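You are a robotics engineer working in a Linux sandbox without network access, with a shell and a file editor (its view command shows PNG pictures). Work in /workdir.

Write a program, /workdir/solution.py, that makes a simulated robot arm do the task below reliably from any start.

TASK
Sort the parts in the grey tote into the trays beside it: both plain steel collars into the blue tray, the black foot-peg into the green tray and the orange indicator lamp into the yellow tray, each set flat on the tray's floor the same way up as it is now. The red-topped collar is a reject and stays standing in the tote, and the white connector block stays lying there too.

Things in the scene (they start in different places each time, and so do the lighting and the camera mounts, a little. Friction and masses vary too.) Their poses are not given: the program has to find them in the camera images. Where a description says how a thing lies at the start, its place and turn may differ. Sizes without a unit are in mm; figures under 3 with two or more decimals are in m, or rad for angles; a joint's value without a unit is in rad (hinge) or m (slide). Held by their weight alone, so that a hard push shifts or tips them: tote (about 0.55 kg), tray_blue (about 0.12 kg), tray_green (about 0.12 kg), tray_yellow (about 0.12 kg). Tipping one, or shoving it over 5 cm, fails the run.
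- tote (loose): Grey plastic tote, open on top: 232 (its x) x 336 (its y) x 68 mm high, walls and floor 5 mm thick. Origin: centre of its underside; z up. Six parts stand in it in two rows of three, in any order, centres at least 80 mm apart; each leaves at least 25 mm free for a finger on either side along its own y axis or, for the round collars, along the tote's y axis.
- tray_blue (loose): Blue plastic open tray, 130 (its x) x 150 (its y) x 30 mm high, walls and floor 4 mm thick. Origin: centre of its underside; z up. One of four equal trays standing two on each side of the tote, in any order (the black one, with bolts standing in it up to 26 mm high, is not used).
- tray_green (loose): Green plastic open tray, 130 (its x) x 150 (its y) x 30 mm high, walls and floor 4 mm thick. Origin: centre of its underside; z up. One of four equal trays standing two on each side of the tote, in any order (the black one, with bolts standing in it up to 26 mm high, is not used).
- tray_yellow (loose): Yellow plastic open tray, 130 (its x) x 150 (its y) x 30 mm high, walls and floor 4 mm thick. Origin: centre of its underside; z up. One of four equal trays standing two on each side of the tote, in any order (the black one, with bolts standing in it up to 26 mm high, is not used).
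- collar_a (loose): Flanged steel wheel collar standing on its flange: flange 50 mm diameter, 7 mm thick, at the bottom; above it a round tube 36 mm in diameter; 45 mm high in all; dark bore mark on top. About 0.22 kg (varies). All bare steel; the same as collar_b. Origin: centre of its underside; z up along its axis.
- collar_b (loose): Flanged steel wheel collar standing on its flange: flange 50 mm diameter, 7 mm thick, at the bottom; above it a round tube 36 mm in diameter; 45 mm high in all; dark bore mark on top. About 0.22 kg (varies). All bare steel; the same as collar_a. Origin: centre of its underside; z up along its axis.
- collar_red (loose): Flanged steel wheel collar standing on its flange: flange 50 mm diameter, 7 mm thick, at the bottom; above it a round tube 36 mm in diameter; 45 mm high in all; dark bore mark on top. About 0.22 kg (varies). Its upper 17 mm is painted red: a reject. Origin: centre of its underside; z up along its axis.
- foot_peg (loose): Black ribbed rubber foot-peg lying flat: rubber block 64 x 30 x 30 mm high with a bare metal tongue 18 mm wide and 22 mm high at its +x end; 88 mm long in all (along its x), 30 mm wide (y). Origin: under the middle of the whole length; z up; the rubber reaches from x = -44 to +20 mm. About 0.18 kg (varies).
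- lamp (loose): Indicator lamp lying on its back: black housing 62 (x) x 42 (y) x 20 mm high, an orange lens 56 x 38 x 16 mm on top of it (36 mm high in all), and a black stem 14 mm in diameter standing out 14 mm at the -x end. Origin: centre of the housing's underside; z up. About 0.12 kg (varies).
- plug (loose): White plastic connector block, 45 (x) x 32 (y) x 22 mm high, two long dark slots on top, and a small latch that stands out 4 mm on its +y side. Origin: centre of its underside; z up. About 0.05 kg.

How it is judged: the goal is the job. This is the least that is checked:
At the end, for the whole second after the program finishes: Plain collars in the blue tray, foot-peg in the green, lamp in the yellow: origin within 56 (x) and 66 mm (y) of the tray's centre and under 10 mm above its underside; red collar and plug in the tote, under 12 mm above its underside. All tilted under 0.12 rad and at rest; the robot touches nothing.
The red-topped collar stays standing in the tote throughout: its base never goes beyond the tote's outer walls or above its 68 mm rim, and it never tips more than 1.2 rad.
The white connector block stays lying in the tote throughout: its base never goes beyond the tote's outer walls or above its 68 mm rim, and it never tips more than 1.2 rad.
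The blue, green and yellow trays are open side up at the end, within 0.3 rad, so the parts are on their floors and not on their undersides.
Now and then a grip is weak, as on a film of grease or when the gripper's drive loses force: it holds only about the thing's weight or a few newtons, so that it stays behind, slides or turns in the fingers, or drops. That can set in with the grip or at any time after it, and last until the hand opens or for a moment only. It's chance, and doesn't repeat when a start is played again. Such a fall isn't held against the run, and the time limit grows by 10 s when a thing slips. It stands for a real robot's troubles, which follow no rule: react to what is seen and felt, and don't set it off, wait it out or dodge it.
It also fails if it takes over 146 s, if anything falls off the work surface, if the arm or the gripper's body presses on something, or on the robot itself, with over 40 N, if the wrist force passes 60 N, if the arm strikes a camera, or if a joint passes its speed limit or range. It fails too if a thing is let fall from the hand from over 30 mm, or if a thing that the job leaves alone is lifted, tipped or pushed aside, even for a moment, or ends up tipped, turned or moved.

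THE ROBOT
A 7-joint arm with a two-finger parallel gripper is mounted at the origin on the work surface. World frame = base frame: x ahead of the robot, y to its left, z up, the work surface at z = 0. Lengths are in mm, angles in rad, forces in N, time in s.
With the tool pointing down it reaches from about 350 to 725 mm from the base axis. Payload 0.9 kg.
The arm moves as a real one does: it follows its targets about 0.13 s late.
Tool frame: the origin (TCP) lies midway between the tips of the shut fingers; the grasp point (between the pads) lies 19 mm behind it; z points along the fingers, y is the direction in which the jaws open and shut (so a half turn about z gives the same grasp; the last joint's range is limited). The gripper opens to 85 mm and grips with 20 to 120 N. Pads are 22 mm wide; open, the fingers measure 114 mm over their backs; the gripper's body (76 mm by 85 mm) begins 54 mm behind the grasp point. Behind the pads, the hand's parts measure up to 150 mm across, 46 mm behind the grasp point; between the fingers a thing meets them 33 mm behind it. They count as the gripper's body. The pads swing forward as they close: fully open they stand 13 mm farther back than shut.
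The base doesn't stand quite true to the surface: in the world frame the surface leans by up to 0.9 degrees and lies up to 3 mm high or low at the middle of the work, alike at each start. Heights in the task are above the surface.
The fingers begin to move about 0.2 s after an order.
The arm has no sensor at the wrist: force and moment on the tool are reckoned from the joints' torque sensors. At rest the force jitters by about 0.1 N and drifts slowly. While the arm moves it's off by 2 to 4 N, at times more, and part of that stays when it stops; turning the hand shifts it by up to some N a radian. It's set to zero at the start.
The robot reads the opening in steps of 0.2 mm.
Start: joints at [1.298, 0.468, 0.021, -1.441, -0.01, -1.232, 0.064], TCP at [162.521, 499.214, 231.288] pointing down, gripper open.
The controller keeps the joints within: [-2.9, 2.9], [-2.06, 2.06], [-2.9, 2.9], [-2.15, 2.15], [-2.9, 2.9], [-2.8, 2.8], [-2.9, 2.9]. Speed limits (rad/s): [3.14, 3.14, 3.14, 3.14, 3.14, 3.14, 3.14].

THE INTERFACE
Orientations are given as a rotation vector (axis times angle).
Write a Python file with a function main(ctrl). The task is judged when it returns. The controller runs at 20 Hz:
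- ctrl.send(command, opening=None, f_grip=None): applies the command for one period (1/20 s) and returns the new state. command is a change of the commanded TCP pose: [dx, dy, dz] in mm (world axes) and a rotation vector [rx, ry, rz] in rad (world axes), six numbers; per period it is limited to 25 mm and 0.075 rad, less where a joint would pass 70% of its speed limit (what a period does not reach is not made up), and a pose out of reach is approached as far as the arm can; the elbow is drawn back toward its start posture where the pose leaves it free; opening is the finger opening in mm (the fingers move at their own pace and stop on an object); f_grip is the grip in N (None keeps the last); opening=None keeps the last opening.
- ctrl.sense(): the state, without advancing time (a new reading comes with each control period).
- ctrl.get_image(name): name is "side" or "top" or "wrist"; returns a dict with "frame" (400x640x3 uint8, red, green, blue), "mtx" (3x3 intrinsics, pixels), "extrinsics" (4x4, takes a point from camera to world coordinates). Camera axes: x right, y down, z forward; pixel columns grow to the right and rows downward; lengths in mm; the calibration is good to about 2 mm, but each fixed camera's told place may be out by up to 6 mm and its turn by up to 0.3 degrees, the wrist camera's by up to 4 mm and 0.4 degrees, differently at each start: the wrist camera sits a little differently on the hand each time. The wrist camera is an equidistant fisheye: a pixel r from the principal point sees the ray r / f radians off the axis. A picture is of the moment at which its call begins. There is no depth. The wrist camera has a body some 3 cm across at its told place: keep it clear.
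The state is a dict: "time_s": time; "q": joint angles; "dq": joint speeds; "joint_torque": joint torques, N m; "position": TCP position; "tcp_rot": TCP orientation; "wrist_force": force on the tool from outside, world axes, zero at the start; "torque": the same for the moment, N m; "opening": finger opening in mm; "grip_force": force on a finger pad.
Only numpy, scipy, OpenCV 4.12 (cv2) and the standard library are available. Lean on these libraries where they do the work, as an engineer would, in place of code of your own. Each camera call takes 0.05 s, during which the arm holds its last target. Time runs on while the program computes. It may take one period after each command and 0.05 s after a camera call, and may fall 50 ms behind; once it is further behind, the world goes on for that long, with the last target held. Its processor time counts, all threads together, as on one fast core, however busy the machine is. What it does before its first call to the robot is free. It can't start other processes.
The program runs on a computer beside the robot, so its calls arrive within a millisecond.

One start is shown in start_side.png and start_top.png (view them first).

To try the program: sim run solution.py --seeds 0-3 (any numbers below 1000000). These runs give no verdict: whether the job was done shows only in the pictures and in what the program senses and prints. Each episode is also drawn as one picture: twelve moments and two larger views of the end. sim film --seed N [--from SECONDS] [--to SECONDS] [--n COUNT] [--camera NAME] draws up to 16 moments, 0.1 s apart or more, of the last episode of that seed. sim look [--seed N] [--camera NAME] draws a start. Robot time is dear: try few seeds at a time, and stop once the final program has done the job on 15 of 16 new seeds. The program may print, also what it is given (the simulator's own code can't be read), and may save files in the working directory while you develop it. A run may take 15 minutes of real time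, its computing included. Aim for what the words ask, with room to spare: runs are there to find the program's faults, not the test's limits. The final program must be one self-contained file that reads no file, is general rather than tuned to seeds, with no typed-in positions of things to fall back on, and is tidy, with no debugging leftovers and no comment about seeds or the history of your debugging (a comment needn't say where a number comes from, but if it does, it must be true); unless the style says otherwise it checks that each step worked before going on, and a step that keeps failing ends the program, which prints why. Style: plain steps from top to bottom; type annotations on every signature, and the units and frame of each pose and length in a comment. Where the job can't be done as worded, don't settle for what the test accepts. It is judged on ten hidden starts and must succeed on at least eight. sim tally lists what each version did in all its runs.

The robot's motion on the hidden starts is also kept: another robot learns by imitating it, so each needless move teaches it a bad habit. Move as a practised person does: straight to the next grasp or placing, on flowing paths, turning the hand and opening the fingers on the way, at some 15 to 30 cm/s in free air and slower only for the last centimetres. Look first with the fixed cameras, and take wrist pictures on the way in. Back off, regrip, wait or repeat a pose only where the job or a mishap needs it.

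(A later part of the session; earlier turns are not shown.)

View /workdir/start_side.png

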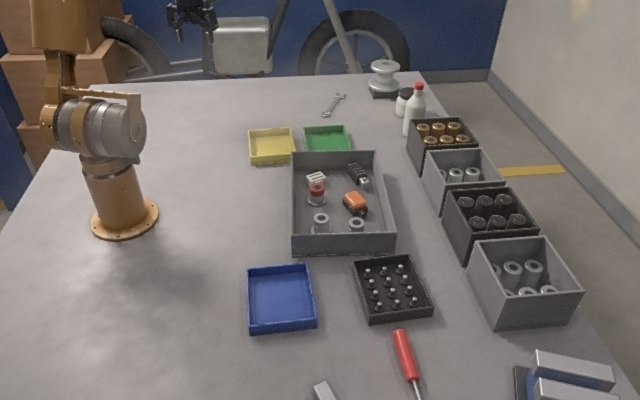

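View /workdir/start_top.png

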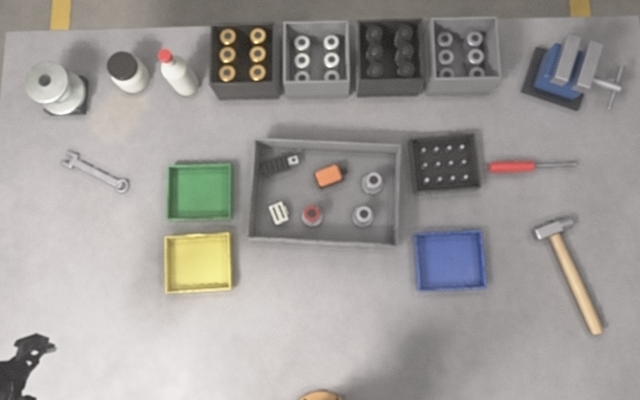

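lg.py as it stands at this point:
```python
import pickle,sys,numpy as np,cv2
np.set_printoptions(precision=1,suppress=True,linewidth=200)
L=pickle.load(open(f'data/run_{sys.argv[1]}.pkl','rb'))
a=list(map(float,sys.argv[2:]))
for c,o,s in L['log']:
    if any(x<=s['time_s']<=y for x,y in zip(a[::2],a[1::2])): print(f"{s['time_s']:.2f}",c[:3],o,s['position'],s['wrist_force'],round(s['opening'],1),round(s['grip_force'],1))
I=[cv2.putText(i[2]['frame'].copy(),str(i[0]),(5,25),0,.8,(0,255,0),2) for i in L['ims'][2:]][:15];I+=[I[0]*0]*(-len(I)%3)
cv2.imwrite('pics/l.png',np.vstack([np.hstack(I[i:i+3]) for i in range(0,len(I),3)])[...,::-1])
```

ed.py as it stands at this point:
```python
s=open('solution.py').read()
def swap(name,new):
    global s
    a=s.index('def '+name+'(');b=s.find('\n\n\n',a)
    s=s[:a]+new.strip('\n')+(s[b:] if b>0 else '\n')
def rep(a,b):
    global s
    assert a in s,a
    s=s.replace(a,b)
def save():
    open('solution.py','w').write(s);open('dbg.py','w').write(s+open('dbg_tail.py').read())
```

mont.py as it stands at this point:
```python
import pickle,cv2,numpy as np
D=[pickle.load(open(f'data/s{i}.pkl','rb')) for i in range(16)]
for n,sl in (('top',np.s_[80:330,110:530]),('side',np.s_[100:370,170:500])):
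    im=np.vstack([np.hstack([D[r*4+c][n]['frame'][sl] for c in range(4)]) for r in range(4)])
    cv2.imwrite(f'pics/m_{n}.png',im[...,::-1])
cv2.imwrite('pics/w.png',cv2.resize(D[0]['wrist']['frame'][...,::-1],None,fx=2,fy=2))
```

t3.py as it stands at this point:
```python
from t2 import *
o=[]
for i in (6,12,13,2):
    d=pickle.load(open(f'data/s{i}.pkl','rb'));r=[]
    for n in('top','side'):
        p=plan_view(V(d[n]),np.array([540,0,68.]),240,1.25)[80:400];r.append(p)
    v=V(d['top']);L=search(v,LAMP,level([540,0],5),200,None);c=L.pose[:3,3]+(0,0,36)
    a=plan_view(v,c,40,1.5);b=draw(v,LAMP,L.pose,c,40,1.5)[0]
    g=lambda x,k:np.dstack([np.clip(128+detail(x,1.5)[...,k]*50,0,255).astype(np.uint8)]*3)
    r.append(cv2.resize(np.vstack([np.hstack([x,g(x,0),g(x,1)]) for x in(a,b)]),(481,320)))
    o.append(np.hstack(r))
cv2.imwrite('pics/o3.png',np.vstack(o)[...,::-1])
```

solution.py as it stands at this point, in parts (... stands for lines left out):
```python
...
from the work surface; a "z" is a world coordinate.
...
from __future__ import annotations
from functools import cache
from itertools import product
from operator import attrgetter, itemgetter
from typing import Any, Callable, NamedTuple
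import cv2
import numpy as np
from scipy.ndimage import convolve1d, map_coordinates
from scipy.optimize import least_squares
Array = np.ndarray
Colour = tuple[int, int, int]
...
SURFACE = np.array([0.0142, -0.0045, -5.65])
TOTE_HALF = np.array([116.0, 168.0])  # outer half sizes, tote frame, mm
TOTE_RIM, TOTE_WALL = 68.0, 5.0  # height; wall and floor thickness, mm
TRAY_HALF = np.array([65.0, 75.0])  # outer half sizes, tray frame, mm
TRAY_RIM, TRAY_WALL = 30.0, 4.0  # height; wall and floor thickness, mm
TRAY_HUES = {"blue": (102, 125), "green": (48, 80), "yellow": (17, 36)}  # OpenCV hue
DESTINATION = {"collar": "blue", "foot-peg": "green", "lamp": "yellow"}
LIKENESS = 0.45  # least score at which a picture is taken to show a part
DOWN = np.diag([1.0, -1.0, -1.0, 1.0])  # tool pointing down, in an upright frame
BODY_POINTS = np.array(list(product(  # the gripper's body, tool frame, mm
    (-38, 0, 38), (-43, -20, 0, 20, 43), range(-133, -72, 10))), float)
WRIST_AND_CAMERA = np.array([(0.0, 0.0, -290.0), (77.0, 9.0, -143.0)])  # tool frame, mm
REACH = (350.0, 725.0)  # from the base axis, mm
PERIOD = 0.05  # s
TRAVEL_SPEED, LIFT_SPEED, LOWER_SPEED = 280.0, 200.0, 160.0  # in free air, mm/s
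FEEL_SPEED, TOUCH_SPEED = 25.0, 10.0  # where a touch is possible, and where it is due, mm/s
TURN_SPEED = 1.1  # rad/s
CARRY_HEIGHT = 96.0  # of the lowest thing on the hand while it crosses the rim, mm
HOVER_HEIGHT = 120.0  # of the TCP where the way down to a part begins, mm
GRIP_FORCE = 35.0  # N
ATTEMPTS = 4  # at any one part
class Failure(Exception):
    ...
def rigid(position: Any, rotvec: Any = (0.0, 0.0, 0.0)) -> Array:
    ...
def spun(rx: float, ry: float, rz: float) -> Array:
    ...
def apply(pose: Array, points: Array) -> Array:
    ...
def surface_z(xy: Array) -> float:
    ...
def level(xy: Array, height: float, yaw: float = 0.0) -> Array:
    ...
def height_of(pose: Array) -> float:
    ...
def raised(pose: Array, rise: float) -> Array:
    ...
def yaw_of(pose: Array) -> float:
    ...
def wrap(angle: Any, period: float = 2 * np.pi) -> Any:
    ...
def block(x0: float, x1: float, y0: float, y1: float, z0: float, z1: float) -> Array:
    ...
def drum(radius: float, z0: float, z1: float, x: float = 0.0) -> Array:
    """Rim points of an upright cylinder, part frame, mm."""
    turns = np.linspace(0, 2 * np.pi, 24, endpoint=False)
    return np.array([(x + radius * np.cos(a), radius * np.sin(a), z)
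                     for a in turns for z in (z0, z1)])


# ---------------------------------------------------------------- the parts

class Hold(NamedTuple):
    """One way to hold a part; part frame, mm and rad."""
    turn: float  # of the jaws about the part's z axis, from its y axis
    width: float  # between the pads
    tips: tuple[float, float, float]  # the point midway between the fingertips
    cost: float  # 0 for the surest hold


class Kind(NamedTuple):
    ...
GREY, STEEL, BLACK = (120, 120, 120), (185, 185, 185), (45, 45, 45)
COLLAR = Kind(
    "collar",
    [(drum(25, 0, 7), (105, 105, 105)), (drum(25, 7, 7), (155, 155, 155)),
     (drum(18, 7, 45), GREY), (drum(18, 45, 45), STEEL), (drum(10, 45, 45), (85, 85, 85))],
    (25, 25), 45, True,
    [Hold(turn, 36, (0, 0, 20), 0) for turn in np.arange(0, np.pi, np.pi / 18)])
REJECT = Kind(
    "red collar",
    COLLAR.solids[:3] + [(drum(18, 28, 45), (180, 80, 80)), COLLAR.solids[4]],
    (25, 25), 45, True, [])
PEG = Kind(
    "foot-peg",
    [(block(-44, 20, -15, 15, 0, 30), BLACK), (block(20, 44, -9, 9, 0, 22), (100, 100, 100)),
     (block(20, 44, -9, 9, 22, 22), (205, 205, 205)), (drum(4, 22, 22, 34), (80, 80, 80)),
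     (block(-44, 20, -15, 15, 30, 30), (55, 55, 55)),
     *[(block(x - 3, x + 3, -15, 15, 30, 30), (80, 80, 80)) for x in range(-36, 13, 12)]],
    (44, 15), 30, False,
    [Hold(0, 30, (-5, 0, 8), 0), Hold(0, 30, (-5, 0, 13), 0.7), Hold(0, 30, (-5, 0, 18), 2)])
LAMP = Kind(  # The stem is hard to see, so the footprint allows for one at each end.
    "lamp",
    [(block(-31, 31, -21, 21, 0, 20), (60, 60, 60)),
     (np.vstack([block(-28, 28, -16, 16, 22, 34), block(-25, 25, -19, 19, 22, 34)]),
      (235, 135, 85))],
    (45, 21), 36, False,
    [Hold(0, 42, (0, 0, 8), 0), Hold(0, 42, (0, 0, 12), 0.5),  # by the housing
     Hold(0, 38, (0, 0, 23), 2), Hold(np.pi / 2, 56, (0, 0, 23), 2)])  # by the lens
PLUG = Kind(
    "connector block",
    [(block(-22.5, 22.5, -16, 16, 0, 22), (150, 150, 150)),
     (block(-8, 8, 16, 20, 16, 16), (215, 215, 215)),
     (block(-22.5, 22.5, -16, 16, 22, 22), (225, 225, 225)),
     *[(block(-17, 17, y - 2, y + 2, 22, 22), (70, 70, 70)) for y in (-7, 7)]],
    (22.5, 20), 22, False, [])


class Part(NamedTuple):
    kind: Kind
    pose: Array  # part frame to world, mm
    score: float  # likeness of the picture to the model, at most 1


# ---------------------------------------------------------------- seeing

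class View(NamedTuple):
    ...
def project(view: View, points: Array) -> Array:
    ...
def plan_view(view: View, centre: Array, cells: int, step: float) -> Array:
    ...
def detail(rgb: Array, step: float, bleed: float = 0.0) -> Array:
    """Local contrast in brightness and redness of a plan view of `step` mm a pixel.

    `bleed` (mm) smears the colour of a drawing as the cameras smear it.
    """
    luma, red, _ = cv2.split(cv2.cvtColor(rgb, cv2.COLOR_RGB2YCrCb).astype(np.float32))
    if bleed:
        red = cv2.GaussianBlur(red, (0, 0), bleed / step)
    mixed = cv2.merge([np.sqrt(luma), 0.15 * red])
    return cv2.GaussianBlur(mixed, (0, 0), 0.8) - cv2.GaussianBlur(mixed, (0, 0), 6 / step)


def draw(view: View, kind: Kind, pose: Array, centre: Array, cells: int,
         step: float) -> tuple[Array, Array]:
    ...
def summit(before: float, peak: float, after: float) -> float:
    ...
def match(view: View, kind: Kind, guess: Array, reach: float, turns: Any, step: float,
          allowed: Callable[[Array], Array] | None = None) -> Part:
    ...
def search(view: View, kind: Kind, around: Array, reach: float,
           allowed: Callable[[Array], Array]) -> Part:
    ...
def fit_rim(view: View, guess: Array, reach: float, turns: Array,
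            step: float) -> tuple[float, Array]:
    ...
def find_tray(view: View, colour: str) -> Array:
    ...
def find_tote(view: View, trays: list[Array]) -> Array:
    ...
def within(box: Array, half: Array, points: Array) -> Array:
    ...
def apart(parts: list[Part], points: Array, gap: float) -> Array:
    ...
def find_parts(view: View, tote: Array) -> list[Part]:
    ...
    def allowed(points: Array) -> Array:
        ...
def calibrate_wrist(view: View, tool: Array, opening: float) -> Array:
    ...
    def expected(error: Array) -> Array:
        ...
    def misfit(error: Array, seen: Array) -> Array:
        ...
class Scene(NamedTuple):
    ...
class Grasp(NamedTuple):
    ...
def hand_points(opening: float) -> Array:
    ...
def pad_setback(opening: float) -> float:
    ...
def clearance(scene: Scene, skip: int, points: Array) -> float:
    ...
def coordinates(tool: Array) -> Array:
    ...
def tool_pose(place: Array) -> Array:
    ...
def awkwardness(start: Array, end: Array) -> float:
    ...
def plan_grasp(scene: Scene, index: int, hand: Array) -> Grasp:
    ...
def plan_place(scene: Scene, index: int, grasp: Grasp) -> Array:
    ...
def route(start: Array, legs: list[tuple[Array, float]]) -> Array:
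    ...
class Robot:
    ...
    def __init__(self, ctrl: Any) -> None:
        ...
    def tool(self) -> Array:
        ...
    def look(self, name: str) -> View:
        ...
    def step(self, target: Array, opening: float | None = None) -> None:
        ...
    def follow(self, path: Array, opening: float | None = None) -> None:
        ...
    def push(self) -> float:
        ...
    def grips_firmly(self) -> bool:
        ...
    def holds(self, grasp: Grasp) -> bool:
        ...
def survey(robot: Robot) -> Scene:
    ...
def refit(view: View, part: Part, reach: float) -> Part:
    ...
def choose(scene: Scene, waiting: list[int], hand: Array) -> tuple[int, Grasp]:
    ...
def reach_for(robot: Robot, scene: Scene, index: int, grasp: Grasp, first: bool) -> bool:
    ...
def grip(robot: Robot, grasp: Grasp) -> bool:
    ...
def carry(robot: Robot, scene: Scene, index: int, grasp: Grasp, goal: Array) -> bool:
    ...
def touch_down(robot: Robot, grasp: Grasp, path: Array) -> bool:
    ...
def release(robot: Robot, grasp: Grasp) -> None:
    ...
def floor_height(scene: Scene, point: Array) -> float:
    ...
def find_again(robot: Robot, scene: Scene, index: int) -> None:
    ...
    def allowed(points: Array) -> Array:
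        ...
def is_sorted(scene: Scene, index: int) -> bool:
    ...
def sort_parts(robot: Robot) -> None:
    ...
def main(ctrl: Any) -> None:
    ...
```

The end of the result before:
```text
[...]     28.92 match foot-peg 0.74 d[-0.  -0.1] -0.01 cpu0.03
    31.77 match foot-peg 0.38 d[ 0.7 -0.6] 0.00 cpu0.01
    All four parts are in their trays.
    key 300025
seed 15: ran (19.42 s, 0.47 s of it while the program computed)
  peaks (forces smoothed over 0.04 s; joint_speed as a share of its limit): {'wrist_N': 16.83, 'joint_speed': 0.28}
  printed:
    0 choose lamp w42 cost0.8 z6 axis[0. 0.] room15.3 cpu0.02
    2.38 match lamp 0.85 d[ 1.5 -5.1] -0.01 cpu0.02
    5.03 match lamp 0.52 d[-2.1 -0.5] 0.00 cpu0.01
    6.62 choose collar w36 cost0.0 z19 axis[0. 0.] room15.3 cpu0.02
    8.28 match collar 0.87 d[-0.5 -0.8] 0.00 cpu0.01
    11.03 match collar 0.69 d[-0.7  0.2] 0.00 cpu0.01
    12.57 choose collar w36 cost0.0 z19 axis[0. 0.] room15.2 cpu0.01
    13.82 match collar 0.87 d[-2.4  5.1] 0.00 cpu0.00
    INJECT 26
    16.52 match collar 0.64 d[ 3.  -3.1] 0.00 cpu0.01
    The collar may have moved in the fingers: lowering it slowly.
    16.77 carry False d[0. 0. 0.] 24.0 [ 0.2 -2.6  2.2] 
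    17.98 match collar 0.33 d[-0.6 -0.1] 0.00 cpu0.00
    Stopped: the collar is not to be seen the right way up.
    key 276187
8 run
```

```bash
cd /workdir; python3 - <<'E'
import pickle,cv2,numpy as np
R=[]
for k in (300844,279141,303035,276187,305505):
    I=pickle.load(open(f'data/run_{k}.pkl','rb'))['ims']
    w=I[-3] if k!=305505 else [i for i in I if abs(i[0]-20.34)<.1][0]
    R.append(np.hstack([i[2]['frame'] for i in [w]+I[-2:]]))
cv2.imwrite('pics/l2.png',np.vstack(R)[...,::-1])
E
mkdir -p drops; cp data/run_{300844,279141,303035,276187,305505,275659,288516,300025}.pkl drops/; python3 lg.py 300844 12.6 13.2
```

View /workdir/pics/l2.png

```text
12.62 [ 0.   0.  -3.8] None [ 396.  -277.8   37.9] [-1.   4.1 -2.2] 29.0 39.1
12.67 [ 0.   0.  -2.8] None [ 396.  -277.6   32.3] [-1.1  4.3 -1.8] 29.0 39.1
12.72 [ 0.   0.  -2.2] None [ 395.9 -277.3   27.7] [-0.5  4.2 -2.4] 29.0 39.1
12.77 [ 0.   0.  -1.7] None [ 395.8 -277.    24.1] [-0.4  4.3 -2.5] 29.0 39.1
12.82 [ 0.   0.  -1.3] None [ 395.8 -276.9   21.3] [-0.7  4.3 -1.9] 29.0 39.1
12.87 [ 0.  0. -1.] None [ 395.8 -276.8   19.2] [-1.   4.1 -2.4] 29.0 39.1
12.92 [ 0.   0.  -0.7] None [ 396.  -276.7   17.7] [0.  6.5 8.6] 29.0 40.5
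12.97 [0.  0.  3.8] None [ 396.  -276.8   17.6] [-3.5 10.1 28.5] 29.0 42.5
13.02 [0. 0. 0.] 39 [ 396.1 -276.7   17.6] [-3.9  9.1 25.5] 29.0 42.3
13.07 [0. 0. 0.] 39 [ 396.1 -276.7   17.7] [-3.9  7.2 14.4] 29.0 41.0
13.12 [0. 0. 0.] 39 [ 396.1 -276.7   17.7] [-3.7  6.6 13.7] 29.0 40.9
13.17 [0. 0. 0.] 39 [ 396.1 -276.7   17.7] [-3.3  6.7 12.8] 29.0 40.8
```

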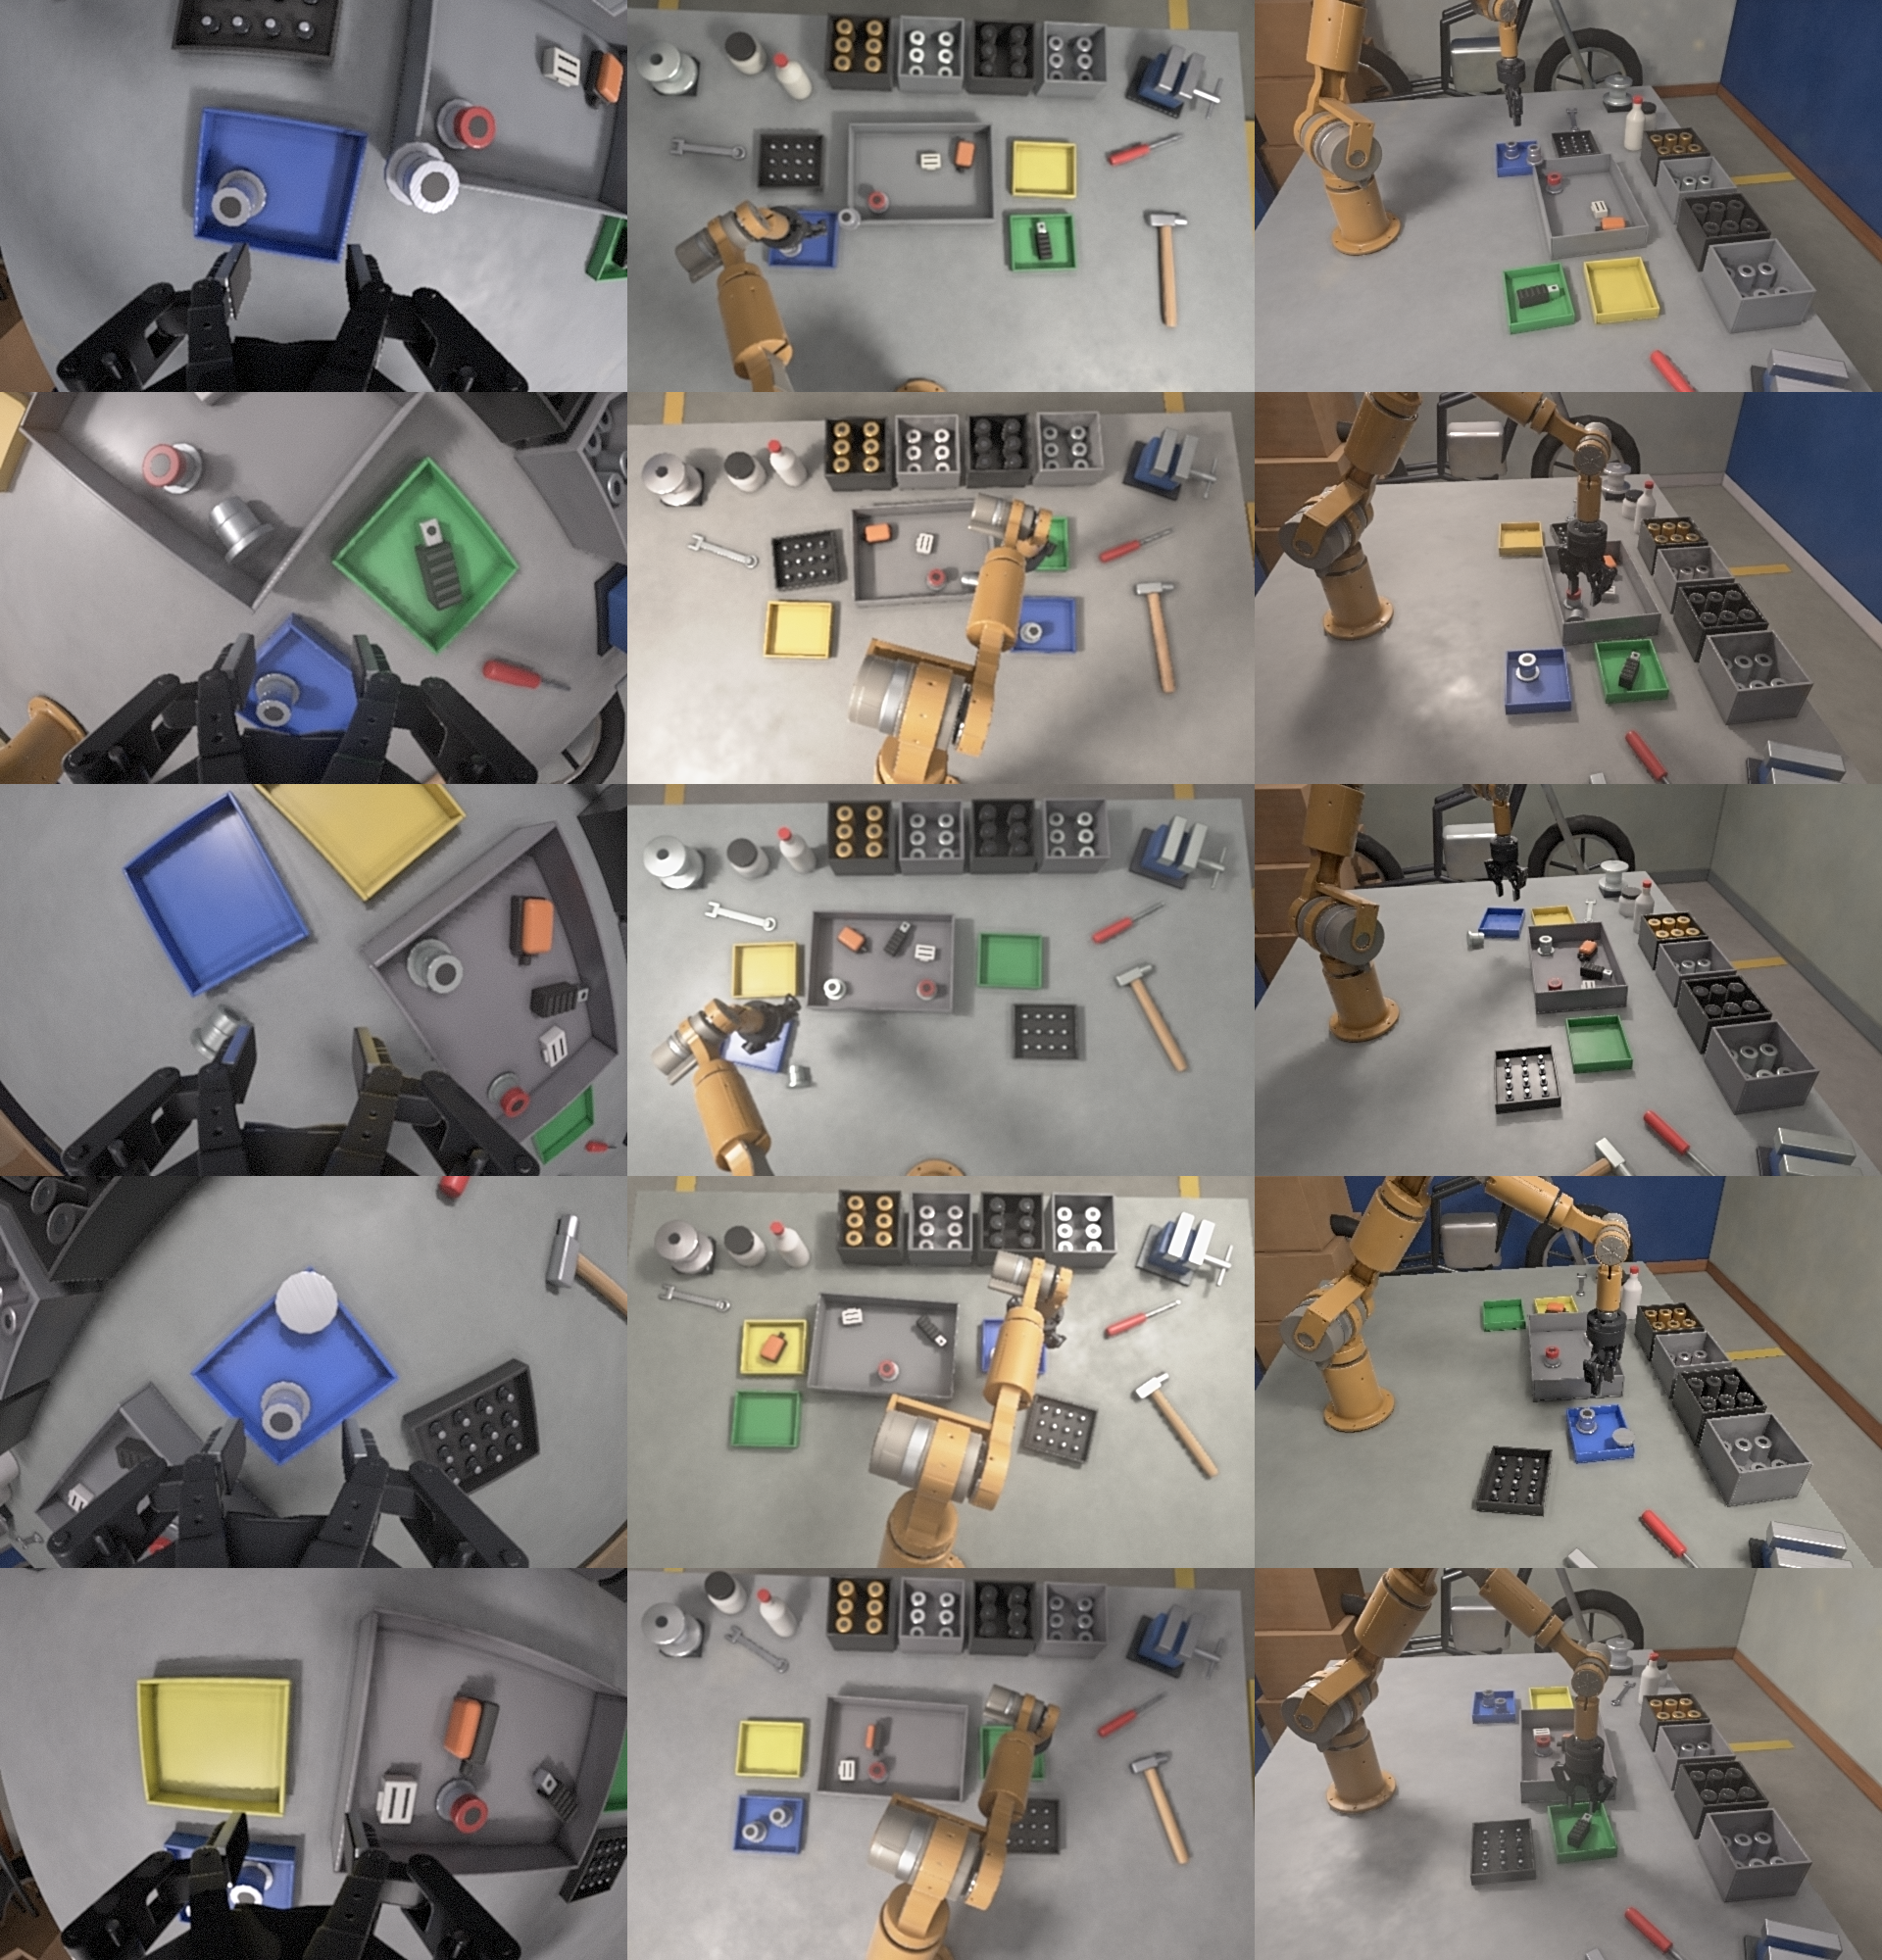

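```bash
cd /workdir; python3 - <<'E'
from ed import *
rep('''    luma, red, _ = cv2.split(cv2.cvtColor(rgb, cv2.COLOR_RGB2YCrCb).astype(np.float32))
''','''    # Redness is weighed so that orange and red have it, and none of the trays' colours.
    luma, red = cv2.split(cv2.transform(rgb.astype(np.float32),
                                        np.array([[0.3, 0.59, 0.11], [1.0, -1.3, 0.3]])))
    red = np.maximum(red, 0)
''');rep("0.15 * red","0.09 * red")
rep('''    cost: float  # 0 for the surest hold
''','''    cost: float  # 0 for the surest hold
    righting: tuple[float, float] = (0, 0)  # turn about x and y that tips a fallen part over
''')
rep('''

class Part(NamedTuple)''','''


def fallen(kind: Kind, roll: float, solids: list[tuple[Array, Colour]], holds: list[Hold]) -> Kind:
    """A part lying rolled about its x axis (rad), given its solids in the part frame (mm).

    The holds, and the result, are in an upright frame under the middle of its footprint.
    """
    points = apply(spun(roll, 0, 0), np.vstack([solid for solid, _ in solids]))
    low, high = points.min(0), points.max(0)
    rest = rigid((0, -(low[1] + high[1]) / 2, -low[2]), (roll, 0, 0))
    return Kind(kind.name, [(apply(rest, solid), colour) for solid, colour in solids],
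                (kind.half[0], (high[1] - low[1]) / 2), high[2] - low[2],
                kind.round and roll == np.pi, holds)


# The ways each part can come to rest, the right way up first.
RESTS = {
    "collar": [
        COLLAR,
        fallen(COLLAR, 1.75, [(drum(18, 7, 45), STEEL), (drum(25, 0, 7), (150, 150, 150))],
               [Hold(np.pi / 2, 36, (0, -4, 10), 0, (-1.1, 0))]),
        fallen(COLLAR, np.pi, [(drum(18, 7, 45), GREY), (drum(25, 0, 7), STEEL)],
               [Hold(turn, 50, (0, 0, 30), 0, (-np.sin(turn), np.cos(turn)))
                for turn in np.arange(0, np.pi, np.pi / 18)])],
    "foot-peg": [PEG] + [
        fallen(PEG, roll, [(PEG.solids[1][0], STEEL), PEG.solids[0]],
               [Hold(0, 30, (-5, 0, 20), 0, (-0.95 * np.sign(roll), 0))])
        for roll in (-np.pi / 2, np.pi / 2, np.pi)],
    "lamp": [LAMP] + [
        fallen(LAMP, roll, [(block(-27, 27, -18, 18, 20, 36), LAMP.solids[1][1]), LAMP.solids[0]],
               [Hold(0, width, (0, 0, 24), 0, (-0.95 * np.sign(roll), 0))])
        for roll, width in ((-np.pi / 2, 36), (np.pi / 2, 36), (np.pi, 42))],
}


class Part(NamedTuple)''')
save()
E
cat > t5.py <<'E'
import solution as S
from solution import *
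import pickle
np.set_printoptions(precision=1,suppress=True,linewidth=200)
V=lambda d,f=False,fix=np.eye(4):View(d['frame'],d['mtx'],d['extrinsics']@fix,f)
o=[]
for i in range(16):
    d=pickle.load(open(f'data/s{i}.pkl','rb'));s=d['s'];T=rigid(s['position'],s['tcp_rot']);fix=calibrate_wrist(V(d['wrist'],1),T,s['opening']);print(i,fix[:3,3],end=';')
    im=cv2.resize(d['wrist']['frame'],None,fx=2,fy=2)
    for sg in(-1,1): cv2.polylines(im,[(project(V(d['wrist'],1,fix),apply(T,np.array([(11,sg*43.4,-13),(-11,sg*43.4,-13),(-11,sg*43.4,-35)])))*2+1).astype(np.int32)],False,(255,0,0))
    o.append(im[490:670,400:860])
cv2.imwrite('pics/o3.png',np.vstack([np.hstack(o[r*4:r*4+4]) for r in range(4)])[...,::-1]);print()
d0=S.detail
def d1(rgb,step,bleed=0):
    g=cv2.GaussianBlur(np.sqrt(cv2.cvtColor(rgb,cv2.COLOR_RGB2GRAY).astype(np.float32)),(0,0),.8)
    a,b=np.gradient(g);return cv2.merge([a*a-b*b,2*a*b])/(a*a+b*b+.15**2)[...,None]
for k,n,t in((279141,'collar',0),(303035,'collar',0),(276187,'collar',0),(305505,'lamp',20.34),(300025,'collar',13.11),(300025,'foot-peg',28.41)):
    I=pickle.load(open(f'drops/run_{k}.pkl','rb'))['ims'];w=I[-3] if not t else [i for i in I if abs(i[0]-t)<.1][0]
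    v=V(w[2],1);c=apply(v.pose,np.array([0,-20,290.]))
    for nm,vv in (('w',v),('t',V(I[-2][2])))[:1 if k==300025 else 2]:
      for f in(d0,d1):
        S.detail=f;print(k,nm,f.__name__[:2],*[f'{p.score:.2f}{p.pose[:2,3]}{yaw_of(p.pose):.2f} |' for p in[search(vv,kk,level(c,4),170,None) for kk in RESTS[n]]])
E
python3 t5.py
```

View /workdir/pics/o3.png

```text
0 [-2.4 -2.1  0.2];1 [ 1.6 -1.4 -0. ];2 [-1.6 -2.4 -1.8];3 [-1.3 -0.   1.5];4 [-1.1  1.9 -3.4];5 [-2.   3.3 -1.1];6 [-2.3 -0.6  2.3];7 [-0.  -0.1  0.6];8 [ 0.4 -0.9  0.3];9 [-2.5 -0.2  0.1];10 [ 1.5 -1.4 -2.4];11 [-2.  -2.3 -2.3];12 [-0.6  1.   2.6];13 [-2.8 -0.3  1.2];14 [-1.9 -1.4 -0.4];15 [2.3 0.1 2. ];
279141 w de 0.83[ 396.1 -239. ]0.00 | 0.30[ 399.3 -238. ]2.30 | 0.44[ 530.5 -307.6]0.00 |
279141 w d1 0.69[ 396.3 -238.9]0.00 | 0.39[ 524.4 -228. ]1.44 | 0.36[ 698.4 -170.2]0.00 |
279141 t de 0.85[ 399.6 -233.5]0.00 | 0.51[ 704.7 -125.6]-1.94 | 0.63[ 396.7 -227.3]0.00 |
279141 t d1 0.78[ 399.5 -233.4]0.00 | 0.41[541.3 -35.6]0.46 | 0.57[ 396.6 -227.4]0.00 |
303035 w de 0.81[480.9 233.3]0.00 | 0.44[310.6 183.5]0.53 | 0.41[404.5 437.1]0.00 |
303035 w d1 0.72[480.8 233.4]0.00 | 0.25[355.  448.9]1.41 | 0.39[405.7 438.3]0.00 |
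303035 t de 0.80[481.  239.5]0.00 | 0.53[486.1 357.4]-0.01 | 0.60[476.8 233.7]0.00 |
303035 t d1 0.73[481.3 239.3]0.00 | 0.31[308.3 385.4]1.40 | 0.56[476.6 233.8]0.00 |
276187 w de 0.93[ 534.3 -147.5]0.00 | 0.25[438.3 -97.7]-1.05 | 0.88[ 599.6 -232.7]0.00 |
276187 w d1 0.83[ 534.4 -147.7]0.00 | 0.40[ 537.3 -212.8]-3.09 | 0.72[ 599.9 -233. ]0.00 |
276187 t de 0.37[ 649.7 -165.9]0.00 | 0.61[ 531.5 -276. ]3.14 | 0.51[ 424.4 -162.8]0.00 |
276187 t d1 0.35[ 428.2 -166.8]0.00 | 0.50[ 426.3 -165.9]2.84 | 0.48[ 420.2 -161.6]0.00 |
305505 w de 0.34[548.8 159.1]1.52 | 0.11[544.4 131.5]0.16 | 0.10[543.1 131.2]-3.05 | 0.17[530.4 453.2]-0.16 |
305505 w d1 -0.01[575.6 257.9]-1.78 | 0.38[538.8 133.1]2.98 | 0.15[531.5 368.1]-0.09 | 0.47[537.8 198.6]-0.02 |
305505 t de 0.22[491.4 272.6]3.09 | 0.77[540.5 127.2]-0.07 | 0.76[539.9 127.5]3.07 | 0.59[439.7 232.4]3.13 |
305505 t d1 0.50[463.3 188.7]-0.03 | 0.51[537.7 126.8]-0.05 | 0.32[528.1 203.7]-3.08 | 0.48[527.9 185.8]-0.02 |
300025 w de 0.89[532.   95.2]0.00 | 0.31[439.1  14.7]0.69 | 0.42[483.5  80.5]0.00 |
300025 w d1 0.73[531.8  95.7]0.00 | 0.50[605.3 111.9]1.62 | 0.38[604.6 124. ]0.00 |
300025 w de 0.72[492.8  15.4]-0.16 | 0.54[490.5  16.3]-0.14 | 0.51[490.3  15.6]-0.21 | 0.57[490.4  16. ]-0.18 |
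300025 w d1 0.60[492.9  15.4]-0.14 | 0.50[489.9  15.8]-0.15 | 0.52[489.8  15.7]-0.16 | 0.53[489.9  16.1]-0.15 |
```

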